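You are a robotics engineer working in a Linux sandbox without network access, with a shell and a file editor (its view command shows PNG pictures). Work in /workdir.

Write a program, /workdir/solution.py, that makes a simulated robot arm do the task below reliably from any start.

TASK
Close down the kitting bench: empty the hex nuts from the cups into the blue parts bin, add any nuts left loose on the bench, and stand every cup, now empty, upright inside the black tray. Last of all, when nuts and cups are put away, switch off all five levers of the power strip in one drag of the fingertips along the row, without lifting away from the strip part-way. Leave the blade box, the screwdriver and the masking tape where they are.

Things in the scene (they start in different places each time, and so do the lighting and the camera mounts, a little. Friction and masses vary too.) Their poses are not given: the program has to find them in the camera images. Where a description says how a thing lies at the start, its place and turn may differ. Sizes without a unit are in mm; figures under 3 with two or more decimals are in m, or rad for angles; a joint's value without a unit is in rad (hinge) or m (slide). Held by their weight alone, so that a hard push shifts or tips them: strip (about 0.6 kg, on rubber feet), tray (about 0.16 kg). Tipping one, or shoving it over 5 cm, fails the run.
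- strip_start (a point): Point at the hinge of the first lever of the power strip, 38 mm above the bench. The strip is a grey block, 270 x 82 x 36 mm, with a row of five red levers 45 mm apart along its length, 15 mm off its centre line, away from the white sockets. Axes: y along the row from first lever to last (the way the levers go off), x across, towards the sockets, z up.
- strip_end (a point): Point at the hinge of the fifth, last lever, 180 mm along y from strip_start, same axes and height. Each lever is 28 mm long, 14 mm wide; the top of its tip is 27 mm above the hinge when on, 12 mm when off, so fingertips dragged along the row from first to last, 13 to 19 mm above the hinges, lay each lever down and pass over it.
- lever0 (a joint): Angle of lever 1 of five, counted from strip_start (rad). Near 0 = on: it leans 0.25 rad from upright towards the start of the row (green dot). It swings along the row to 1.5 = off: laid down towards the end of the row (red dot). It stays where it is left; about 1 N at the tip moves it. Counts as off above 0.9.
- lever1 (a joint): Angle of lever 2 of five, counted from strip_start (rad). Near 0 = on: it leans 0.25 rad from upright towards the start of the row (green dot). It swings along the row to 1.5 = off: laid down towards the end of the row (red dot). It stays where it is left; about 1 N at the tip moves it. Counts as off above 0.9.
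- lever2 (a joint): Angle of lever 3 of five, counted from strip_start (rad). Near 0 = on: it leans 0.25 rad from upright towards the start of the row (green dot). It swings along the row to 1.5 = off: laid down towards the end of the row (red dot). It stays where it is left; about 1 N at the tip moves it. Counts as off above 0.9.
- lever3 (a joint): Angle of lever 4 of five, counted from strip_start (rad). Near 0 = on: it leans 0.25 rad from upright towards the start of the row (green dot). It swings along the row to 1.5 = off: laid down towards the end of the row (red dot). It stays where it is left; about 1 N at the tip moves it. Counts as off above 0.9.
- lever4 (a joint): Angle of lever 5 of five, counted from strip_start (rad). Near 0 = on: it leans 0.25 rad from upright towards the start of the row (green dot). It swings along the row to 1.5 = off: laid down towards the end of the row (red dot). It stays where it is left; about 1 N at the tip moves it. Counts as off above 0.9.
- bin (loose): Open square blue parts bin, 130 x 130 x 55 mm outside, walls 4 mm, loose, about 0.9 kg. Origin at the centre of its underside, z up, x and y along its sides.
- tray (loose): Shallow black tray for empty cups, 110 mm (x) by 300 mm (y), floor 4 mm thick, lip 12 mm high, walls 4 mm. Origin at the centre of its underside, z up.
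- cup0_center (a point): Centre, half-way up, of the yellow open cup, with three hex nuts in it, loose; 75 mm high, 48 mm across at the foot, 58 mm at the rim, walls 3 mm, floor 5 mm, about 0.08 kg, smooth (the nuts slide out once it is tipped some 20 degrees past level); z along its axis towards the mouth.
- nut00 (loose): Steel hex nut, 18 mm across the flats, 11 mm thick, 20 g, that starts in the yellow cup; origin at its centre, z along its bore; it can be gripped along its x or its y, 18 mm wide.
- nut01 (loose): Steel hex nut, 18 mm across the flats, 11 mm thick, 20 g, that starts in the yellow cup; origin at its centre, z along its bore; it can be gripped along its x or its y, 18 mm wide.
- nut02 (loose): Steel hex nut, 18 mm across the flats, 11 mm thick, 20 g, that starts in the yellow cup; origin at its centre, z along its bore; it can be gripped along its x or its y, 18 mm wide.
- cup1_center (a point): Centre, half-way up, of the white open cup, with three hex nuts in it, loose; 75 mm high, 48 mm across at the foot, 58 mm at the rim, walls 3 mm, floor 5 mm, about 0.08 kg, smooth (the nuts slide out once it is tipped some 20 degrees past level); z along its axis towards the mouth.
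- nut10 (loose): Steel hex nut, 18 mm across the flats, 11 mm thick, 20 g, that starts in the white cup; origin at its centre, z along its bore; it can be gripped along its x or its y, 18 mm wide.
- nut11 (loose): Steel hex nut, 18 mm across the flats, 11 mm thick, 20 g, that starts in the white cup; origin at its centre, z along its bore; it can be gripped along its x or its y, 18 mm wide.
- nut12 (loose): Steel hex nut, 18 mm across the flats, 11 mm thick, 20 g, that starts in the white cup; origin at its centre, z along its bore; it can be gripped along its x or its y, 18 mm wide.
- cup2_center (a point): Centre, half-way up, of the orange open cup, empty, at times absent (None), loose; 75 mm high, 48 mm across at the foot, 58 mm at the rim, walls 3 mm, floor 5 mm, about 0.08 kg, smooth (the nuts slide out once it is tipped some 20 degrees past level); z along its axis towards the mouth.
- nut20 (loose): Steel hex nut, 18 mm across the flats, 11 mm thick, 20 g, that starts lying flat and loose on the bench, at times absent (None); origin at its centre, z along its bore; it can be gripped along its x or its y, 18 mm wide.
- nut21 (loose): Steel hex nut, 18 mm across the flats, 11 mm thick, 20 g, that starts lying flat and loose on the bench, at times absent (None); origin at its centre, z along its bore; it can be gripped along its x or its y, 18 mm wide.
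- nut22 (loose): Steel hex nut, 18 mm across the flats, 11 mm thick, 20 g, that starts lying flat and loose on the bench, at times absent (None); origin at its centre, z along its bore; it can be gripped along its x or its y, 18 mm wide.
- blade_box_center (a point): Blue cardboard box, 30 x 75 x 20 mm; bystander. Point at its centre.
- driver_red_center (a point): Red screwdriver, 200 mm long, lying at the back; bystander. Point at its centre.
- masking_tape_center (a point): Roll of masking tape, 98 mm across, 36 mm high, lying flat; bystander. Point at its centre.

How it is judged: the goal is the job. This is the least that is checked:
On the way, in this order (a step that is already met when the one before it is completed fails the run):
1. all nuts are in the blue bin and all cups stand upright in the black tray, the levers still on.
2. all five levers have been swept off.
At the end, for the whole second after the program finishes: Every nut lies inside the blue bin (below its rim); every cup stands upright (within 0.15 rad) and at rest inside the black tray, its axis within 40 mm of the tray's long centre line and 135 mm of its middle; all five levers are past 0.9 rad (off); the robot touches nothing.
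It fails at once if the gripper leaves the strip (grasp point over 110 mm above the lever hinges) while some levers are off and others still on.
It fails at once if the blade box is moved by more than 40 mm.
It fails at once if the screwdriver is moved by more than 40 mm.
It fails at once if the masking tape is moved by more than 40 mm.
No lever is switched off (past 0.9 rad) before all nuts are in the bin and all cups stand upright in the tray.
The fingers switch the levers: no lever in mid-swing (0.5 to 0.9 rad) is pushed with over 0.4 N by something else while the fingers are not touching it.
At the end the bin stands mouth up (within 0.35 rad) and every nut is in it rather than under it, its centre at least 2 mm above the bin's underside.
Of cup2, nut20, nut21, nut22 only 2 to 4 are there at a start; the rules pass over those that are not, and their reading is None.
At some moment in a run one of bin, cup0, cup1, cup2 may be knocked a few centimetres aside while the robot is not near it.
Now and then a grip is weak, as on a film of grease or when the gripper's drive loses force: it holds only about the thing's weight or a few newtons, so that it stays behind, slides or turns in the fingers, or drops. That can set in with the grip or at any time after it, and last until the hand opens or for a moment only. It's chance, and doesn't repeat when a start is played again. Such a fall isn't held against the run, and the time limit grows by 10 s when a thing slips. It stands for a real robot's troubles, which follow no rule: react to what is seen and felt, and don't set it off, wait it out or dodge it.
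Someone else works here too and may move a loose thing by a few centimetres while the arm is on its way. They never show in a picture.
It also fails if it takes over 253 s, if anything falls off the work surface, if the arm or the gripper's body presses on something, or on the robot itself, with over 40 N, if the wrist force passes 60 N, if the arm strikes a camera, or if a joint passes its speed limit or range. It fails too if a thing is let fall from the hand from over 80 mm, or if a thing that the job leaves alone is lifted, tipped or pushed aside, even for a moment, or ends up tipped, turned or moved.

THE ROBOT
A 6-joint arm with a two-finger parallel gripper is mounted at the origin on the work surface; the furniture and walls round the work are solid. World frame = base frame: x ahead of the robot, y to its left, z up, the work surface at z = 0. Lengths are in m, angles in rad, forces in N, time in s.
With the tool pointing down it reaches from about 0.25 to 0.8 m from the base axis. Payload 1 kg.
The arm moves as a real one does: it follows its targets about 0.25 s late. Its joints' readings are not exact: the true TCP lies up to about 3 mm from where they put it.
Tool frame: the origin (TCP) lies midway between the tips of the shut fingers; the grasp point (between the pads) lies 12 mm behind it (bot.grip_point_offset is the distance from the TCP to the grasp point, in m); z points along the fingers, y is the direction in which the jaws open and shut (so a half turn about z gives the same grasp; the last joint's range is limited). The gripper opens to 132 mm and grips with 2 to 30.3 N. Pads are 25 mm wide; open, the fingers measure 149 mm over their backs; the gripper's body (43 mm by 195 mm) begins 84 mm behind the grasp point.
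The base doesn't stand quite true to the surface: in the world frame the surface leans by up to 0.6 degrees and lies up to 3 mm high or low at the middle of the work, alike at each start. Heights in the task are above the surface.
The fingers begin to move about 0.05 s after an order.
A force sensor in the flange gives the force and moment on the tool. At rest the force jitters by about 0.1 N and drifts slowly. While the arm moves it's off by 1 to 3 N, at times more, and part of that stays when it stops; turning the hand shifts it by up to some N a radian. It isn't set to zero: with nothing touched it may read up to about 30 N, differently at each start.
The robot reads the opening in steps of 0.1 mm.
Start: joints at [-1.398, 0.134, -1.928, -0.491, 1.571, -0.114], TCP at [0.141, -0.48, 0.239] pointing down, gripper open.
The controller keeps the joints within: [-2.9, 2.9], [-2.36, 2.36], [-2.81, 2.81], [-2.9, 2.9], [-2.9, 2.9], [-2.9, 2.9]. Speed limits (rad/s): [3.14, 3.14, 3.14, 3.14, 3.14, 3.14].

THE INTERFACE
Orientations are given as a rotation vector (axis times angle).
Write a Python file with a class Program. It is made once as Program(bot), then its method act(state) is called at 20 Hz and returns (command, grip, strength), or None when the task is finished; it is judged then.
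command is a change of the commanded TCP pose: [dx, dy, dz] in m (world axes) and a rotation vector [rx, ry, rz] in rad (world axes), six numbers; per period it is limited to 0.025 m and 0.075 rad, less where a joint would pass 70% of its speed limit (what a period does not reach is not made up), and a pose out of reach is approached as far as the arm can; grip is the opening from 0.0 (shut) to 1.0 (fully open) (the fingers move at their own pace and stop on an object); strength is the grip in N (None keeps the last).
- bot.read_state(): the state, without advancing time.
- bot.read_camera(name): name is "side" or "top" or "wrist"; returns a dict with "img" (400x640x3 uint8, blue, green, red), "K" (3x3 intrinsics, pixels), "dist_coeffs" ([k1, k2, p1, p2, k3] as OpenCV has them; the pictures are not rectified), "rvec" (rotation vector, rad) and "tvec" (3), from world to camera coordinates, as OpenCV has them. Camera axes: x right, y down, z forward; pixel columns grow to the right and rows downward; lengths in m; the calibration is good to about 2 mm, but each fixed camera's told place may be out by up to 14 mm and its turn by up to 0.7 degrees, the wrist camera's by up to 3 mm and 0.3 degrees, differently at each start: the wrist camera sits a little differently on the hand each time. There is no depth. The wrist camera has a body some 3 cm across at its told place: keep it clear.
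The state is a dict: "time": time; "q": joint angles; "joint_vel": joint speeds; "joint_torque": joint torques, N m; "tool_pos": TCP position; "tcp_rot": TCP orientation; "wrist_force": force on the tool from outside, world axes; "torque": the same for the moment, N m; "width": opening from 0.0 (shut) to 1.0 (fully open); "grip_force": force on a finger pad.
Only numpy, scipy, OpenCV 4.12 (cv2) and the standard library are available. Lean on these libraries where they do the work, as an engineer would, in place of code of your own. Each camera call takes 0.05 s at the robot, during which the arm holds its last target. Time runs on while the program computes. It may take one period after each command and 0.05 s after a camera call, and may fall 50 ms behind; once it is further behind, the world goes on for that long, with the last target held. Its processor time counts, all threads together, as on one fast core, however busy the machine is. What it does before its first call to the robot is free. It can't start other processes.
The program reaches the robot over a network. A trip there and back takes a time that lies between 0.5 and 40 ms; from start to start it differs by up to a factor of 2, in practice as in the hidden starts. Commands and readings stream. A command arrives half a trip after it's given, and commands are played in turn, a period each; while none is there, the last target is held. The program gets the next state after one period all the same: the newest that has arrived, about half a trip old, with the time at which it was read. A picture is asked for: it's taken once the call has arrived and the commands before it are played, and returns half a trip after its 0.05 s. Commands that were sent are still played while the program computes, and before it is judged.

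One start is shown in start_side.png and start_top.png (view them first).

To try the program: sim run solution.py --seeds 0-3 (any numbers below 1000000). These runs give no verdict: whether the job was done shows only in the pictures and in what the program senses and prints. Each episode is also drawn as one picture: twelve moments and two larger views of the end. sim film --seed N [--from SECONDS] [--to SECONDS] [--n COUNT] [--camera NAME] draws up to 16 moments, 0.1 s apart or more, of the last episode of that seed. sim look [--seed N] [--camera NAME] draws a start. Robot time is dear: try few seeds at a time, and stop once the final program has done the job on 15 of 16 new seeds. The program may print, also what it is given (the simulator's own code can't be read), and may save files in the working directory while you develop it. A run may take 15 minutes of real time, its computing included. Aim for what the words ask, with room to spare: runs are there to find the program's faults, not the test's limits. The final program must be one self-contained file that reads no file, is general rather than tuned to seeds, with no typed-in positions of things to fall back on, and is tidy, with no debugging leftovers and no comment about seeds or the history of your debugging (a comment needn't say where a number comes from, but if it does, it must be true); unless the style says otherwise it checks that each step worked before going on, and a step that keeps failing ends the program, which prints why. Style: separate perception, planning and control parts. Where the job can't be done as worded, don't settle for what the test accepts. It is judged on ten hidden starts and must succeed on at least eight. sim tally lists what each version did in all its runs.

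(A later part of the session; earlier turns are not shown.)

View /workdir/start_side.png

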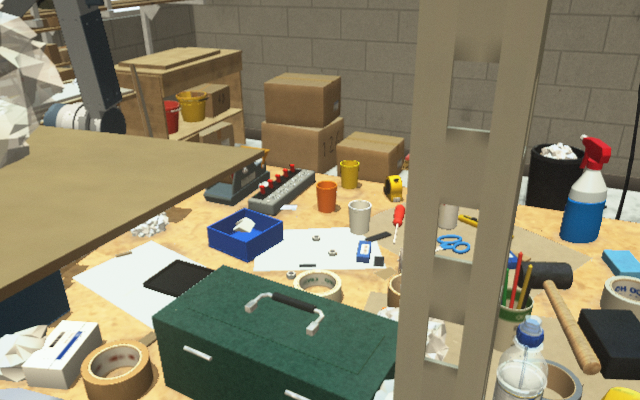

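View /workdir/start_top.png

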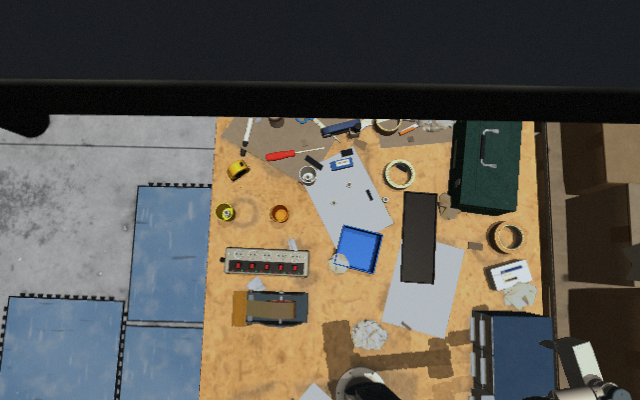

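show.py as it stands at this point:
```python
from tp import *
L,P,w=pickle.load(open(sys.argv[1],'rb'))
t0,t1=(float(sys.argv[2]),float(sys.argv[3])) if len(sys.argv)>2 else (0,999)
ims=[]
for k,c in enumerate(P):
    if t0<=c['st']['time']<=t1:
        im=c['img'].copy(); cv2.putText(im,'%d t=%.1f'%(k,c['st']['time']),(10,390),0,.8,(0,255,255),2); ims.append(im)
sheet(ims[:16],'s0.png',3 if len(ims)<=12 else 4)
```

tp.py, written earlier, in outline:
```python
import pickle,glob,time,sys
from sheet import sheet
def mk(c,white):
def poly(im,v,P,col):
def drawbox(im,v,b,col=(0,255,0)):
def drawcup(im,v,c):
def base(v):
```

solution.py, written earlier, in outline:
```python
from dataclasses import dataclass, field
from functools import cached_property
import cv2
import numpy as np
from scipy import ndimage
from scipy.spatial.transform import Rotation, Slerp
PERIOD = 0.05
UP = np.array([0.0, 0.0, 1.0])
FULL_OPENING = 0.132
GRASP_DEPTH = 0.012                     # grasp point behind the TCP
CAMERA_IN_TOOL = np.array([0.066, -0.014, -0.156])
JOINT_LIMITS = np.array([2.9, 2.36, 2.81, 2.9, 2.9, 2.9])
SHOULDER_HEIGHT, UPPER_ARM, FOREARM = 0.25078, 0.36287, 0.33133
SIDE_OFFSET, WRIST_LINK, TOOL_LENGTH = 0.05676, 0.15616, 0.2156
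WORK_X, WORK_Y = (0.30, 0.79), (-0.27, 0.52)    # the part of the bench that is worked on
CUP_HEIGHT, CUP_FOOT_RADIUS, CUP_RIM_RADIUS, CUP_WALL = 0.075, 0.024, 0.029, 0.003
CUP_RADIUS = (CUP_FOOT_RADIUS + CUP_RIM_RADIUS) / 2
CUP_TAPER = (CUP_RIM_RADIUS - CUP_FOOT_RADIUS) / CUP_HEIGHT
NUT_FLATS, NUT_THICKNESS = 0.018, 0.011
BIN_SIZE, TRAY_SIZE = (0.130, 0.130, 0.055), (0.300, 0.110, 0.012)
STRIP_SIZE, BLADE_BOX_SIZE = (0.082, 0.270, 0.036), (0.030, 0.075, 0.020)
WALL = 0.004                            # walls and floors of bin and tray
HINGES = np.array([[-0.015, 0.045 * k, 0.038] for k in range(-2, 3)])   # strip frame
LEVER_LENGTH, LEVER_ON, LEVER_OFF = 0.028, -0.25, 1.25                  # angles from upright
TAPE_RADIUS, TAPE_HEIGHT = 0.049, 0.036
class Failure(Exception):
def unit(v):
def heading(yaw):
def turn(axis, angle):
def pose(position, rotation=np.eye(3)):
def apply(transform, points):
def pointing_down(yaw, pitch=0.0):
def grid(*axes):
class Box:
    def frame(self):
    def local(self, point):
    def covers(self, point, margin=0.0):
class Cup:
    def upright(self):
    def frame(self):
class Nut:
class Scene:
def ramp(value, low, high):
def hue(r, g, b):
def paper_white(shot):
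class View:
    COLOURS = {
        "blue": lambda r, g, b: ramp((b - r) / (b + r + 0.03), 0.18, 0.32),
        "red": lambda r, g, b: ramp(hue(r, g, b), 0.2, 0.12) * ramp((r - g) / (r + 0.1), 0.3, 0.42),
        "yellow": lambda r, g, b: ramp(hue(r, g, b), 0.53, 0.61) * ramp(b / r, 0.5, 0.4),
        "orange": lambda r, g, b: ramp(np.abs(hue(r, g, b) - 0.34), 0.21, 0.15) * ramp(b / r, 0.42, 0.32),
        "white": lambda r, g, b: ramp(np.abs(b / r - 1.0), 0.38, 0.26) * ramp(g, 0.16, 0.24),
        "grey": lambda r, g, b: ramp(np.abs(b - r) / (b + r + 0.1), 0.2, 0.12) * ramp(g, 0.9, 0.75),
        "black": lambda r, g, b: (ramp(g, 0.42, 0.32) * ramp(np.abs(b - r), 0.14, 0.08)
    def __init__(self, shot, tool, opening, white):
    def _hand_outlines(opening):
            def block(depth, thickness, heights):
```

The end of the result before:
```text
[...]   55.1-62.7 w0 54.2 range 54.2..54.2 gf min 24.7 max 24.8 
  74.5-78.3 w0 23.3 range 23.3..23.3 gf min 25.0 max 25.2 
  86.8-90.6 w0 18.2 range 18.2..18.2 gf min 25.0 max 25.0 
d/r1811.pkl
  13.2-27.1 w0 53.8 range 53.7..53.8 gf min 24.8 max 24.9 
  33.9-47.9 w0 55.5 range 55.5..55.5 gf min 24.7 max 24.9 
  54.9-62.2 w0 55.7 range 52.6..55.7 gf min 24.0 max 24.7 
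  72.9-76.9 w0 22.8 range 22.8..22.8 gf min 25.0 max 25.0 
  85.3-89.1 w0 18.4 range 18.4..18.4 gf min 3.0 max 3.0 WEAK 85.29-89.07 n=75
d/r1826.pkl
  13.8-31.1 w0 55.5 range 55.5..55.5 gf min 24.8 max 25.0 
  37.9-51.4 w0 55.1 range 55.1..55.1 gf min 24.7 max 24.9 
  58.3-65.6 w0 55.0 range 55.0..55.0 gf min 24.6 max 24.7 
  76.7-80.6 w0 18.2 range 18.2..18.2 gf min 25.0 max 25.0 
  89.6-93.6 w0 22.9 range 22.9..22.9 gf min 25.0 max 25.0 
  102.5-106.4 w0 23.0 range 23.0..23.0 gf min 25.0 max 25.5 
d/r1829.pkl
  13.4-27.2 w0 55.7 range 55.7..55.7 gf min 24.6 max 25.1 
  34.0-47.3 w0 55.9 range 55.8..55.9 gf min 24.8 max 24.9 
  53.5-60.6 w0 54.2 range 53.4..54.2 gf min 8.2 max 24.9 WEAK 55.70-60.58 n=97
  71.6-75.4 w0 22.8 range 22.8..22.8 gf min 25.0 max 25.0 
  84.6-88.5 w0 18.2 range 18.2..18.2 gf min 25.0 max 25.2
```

```bash
cd /workdir; python3 show.py d/r1797.pkl 91 109; cp s0.png s1.png; python3 show.py d/r1745.pkl 40 75
```

View /workdir/s1.png

View /workdir/s0.png

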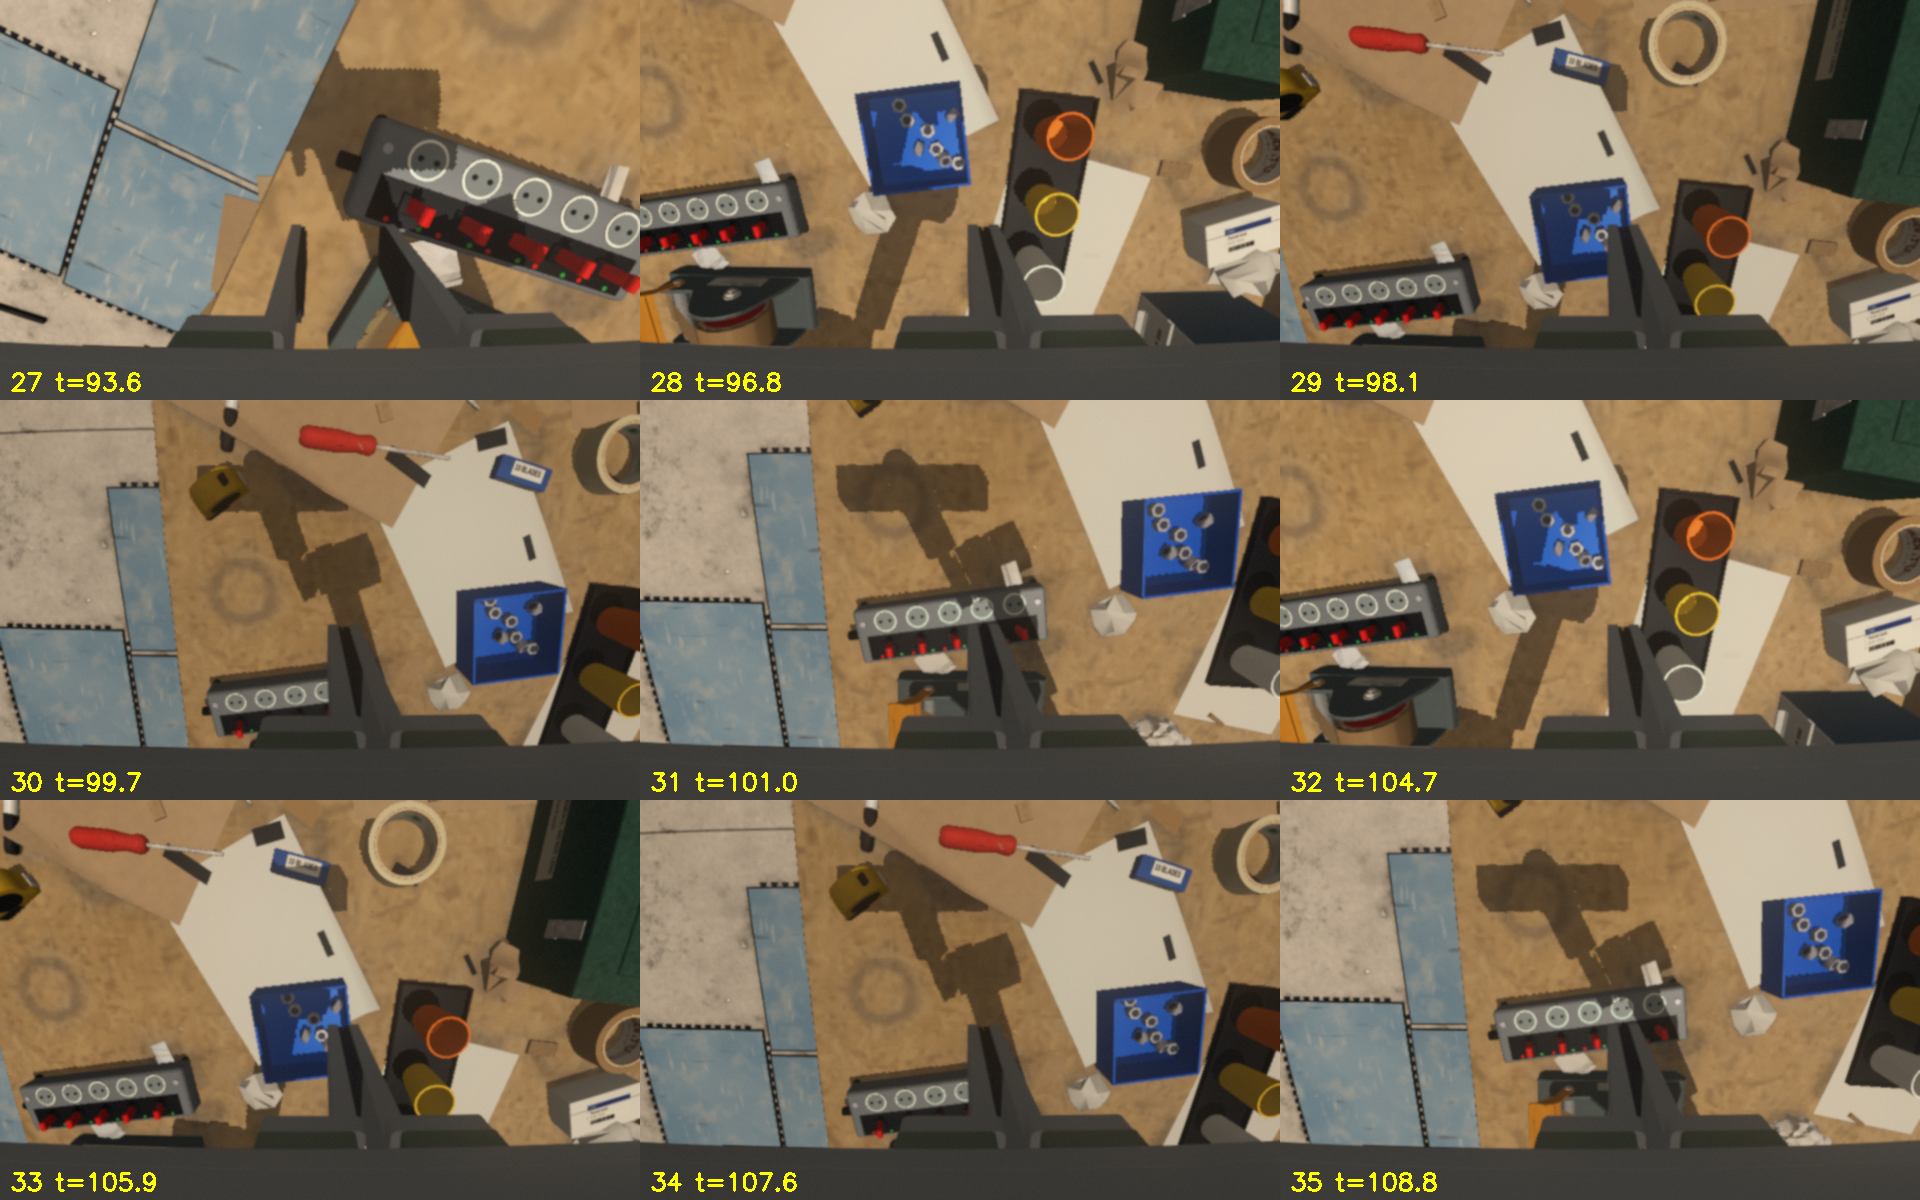

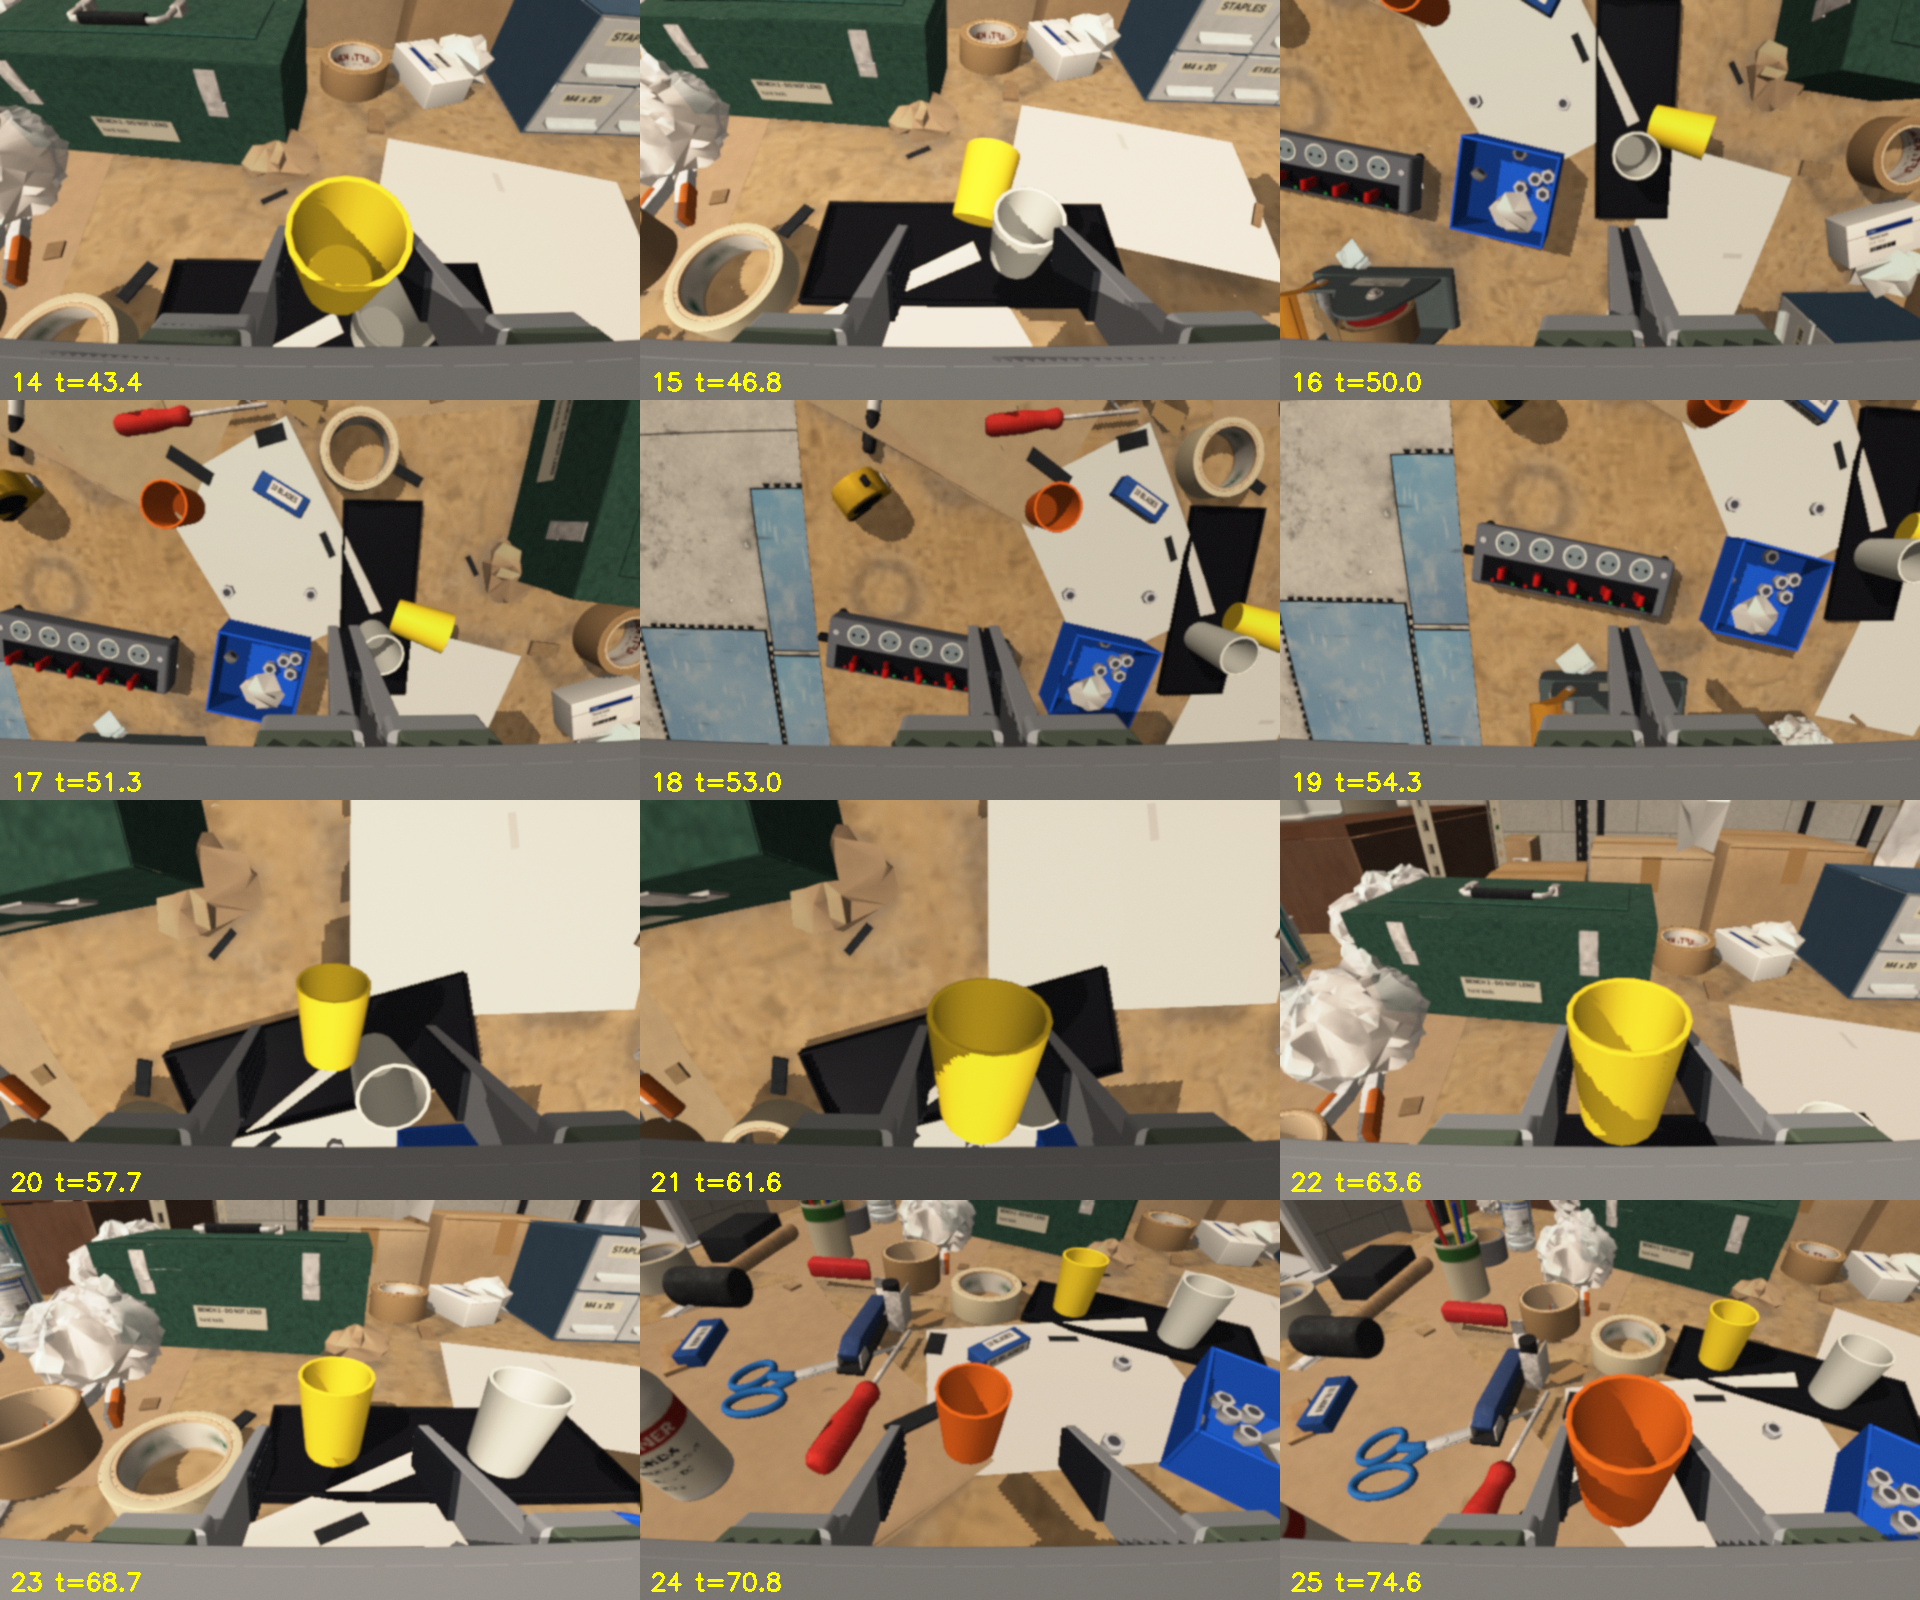

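```bash
cd /workdir; cat > t5.py <<'E'
from tp import *
import solution as S, importlib
exec(open('src/c_plan.py').read())
ims=[]
for f in sorted(glob.glob('d/r1*')):
    L,P,w=pickle.load(open(f,'rb')); T=np.array([s['time'] for s in L]); out=[]
    for c in P:
        s=L[np.searchsorted(T,c['st']['time'])-1]
        if s['held'] and s['held']>.04:
            v=mk(c,w); st=c['st']; tool=pose(st['tool_pos'],Rotation.from_rotvec(st['tcp_rot']).as_matrix())
            if tool[2,0]>-.3: continue
            fr=tool@np.linalg.inv(cup_grip(np.radians(53)))
            col=max(('yellow','white','orange'),key=lambda k:np.nanmean(v.sample(k,(fr[:3,3]+.03*fr[:3,2])[None,None])))
            t=time.process_time(); k=find_held_cup(v,tool,Cup(col,fr[:3,3],fr[:3,2]))
            a=np.degrees(np.arccos(k.axis@fr[:3,2])); out.append('%.2f/%.0f'%(k.score,a))
            im=c['img']; im=base(v); drawcup(im,v,k); ims.append(im[120:360,220:460])
    print(f,out,time.process_time()-t)
sheet(ims,'s0.png',6)
E
OMP_NUM_THREADS=1 python3 t5.py; grep "nut 0" log.txt | awk '{print $4}' | tr '\n' ' '; grep -A3 -m1 "66.9 s" log.txt
```

View /workdir/s0.png

```text
d/r1635.pkl ['0.40/0', '0.41/7'] 0.09260709
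d/r1745.pkl ['0.37/5', '0.43/7', '0.37/2', '0.34/9', '0.35/2', '0.33/3'] 0.08494676400000012
d/r1746.pkl ['0.38/5', '0.41/3'] 0.10174693099999987
d/r1749.pkl ['0.38/3', '0.44/4'] 0.09891792600000038
d/r1750.pkl ['0.36/7', '0.37/3'] 0.10222347099999984
d/r1797.pkl ['0.40/2', '0.37/2'] 0.11007461900000015
d/r1811.pkl ['0.40/3', '0.37/5'] 0.10214145299999977
d/r1826.pkl ['0.35/4', '0.39/7'] 0.10217843199999965
d/r1829.pkl ['0.38/2', '0.38/1'] 0.10330707100000014
0.44 0.47 0.77 0.73 0.77 0.71 0.76 0.73 0.66 0.62 0.63 0.62 0.65 0.62 0.67 0.67 0.67 0.61 0.57 0.75 0.48 0.72 0.70 0.64 0.51 0.67 0.71 0.70 0.69 0.66 0.71 0.52 0.76 0.66 0.75 0.63       66.9 s  orange cup stands in the tray [ 0.098 -0.001  0.041] 0.5525138357236963
      69.9 s  nut 0.44 [ 0.926 -0.982  0.   ] 12
      71.6 s  nut 0.47 [0.64  0.105 0.   ] 12
      76.1 s  floor -0.00044046916123373185
```

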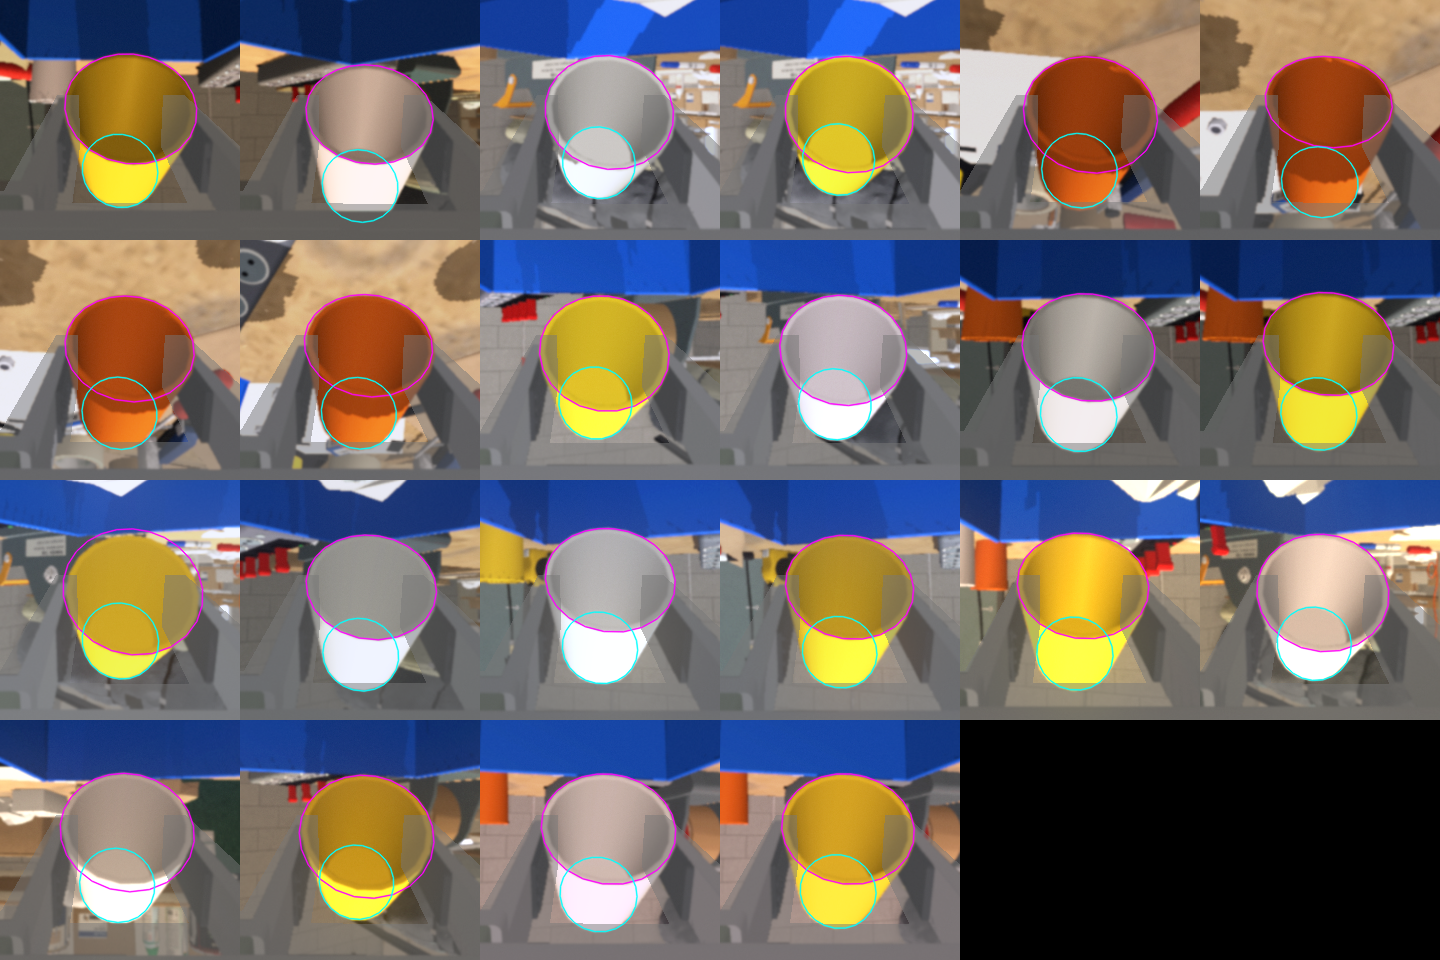

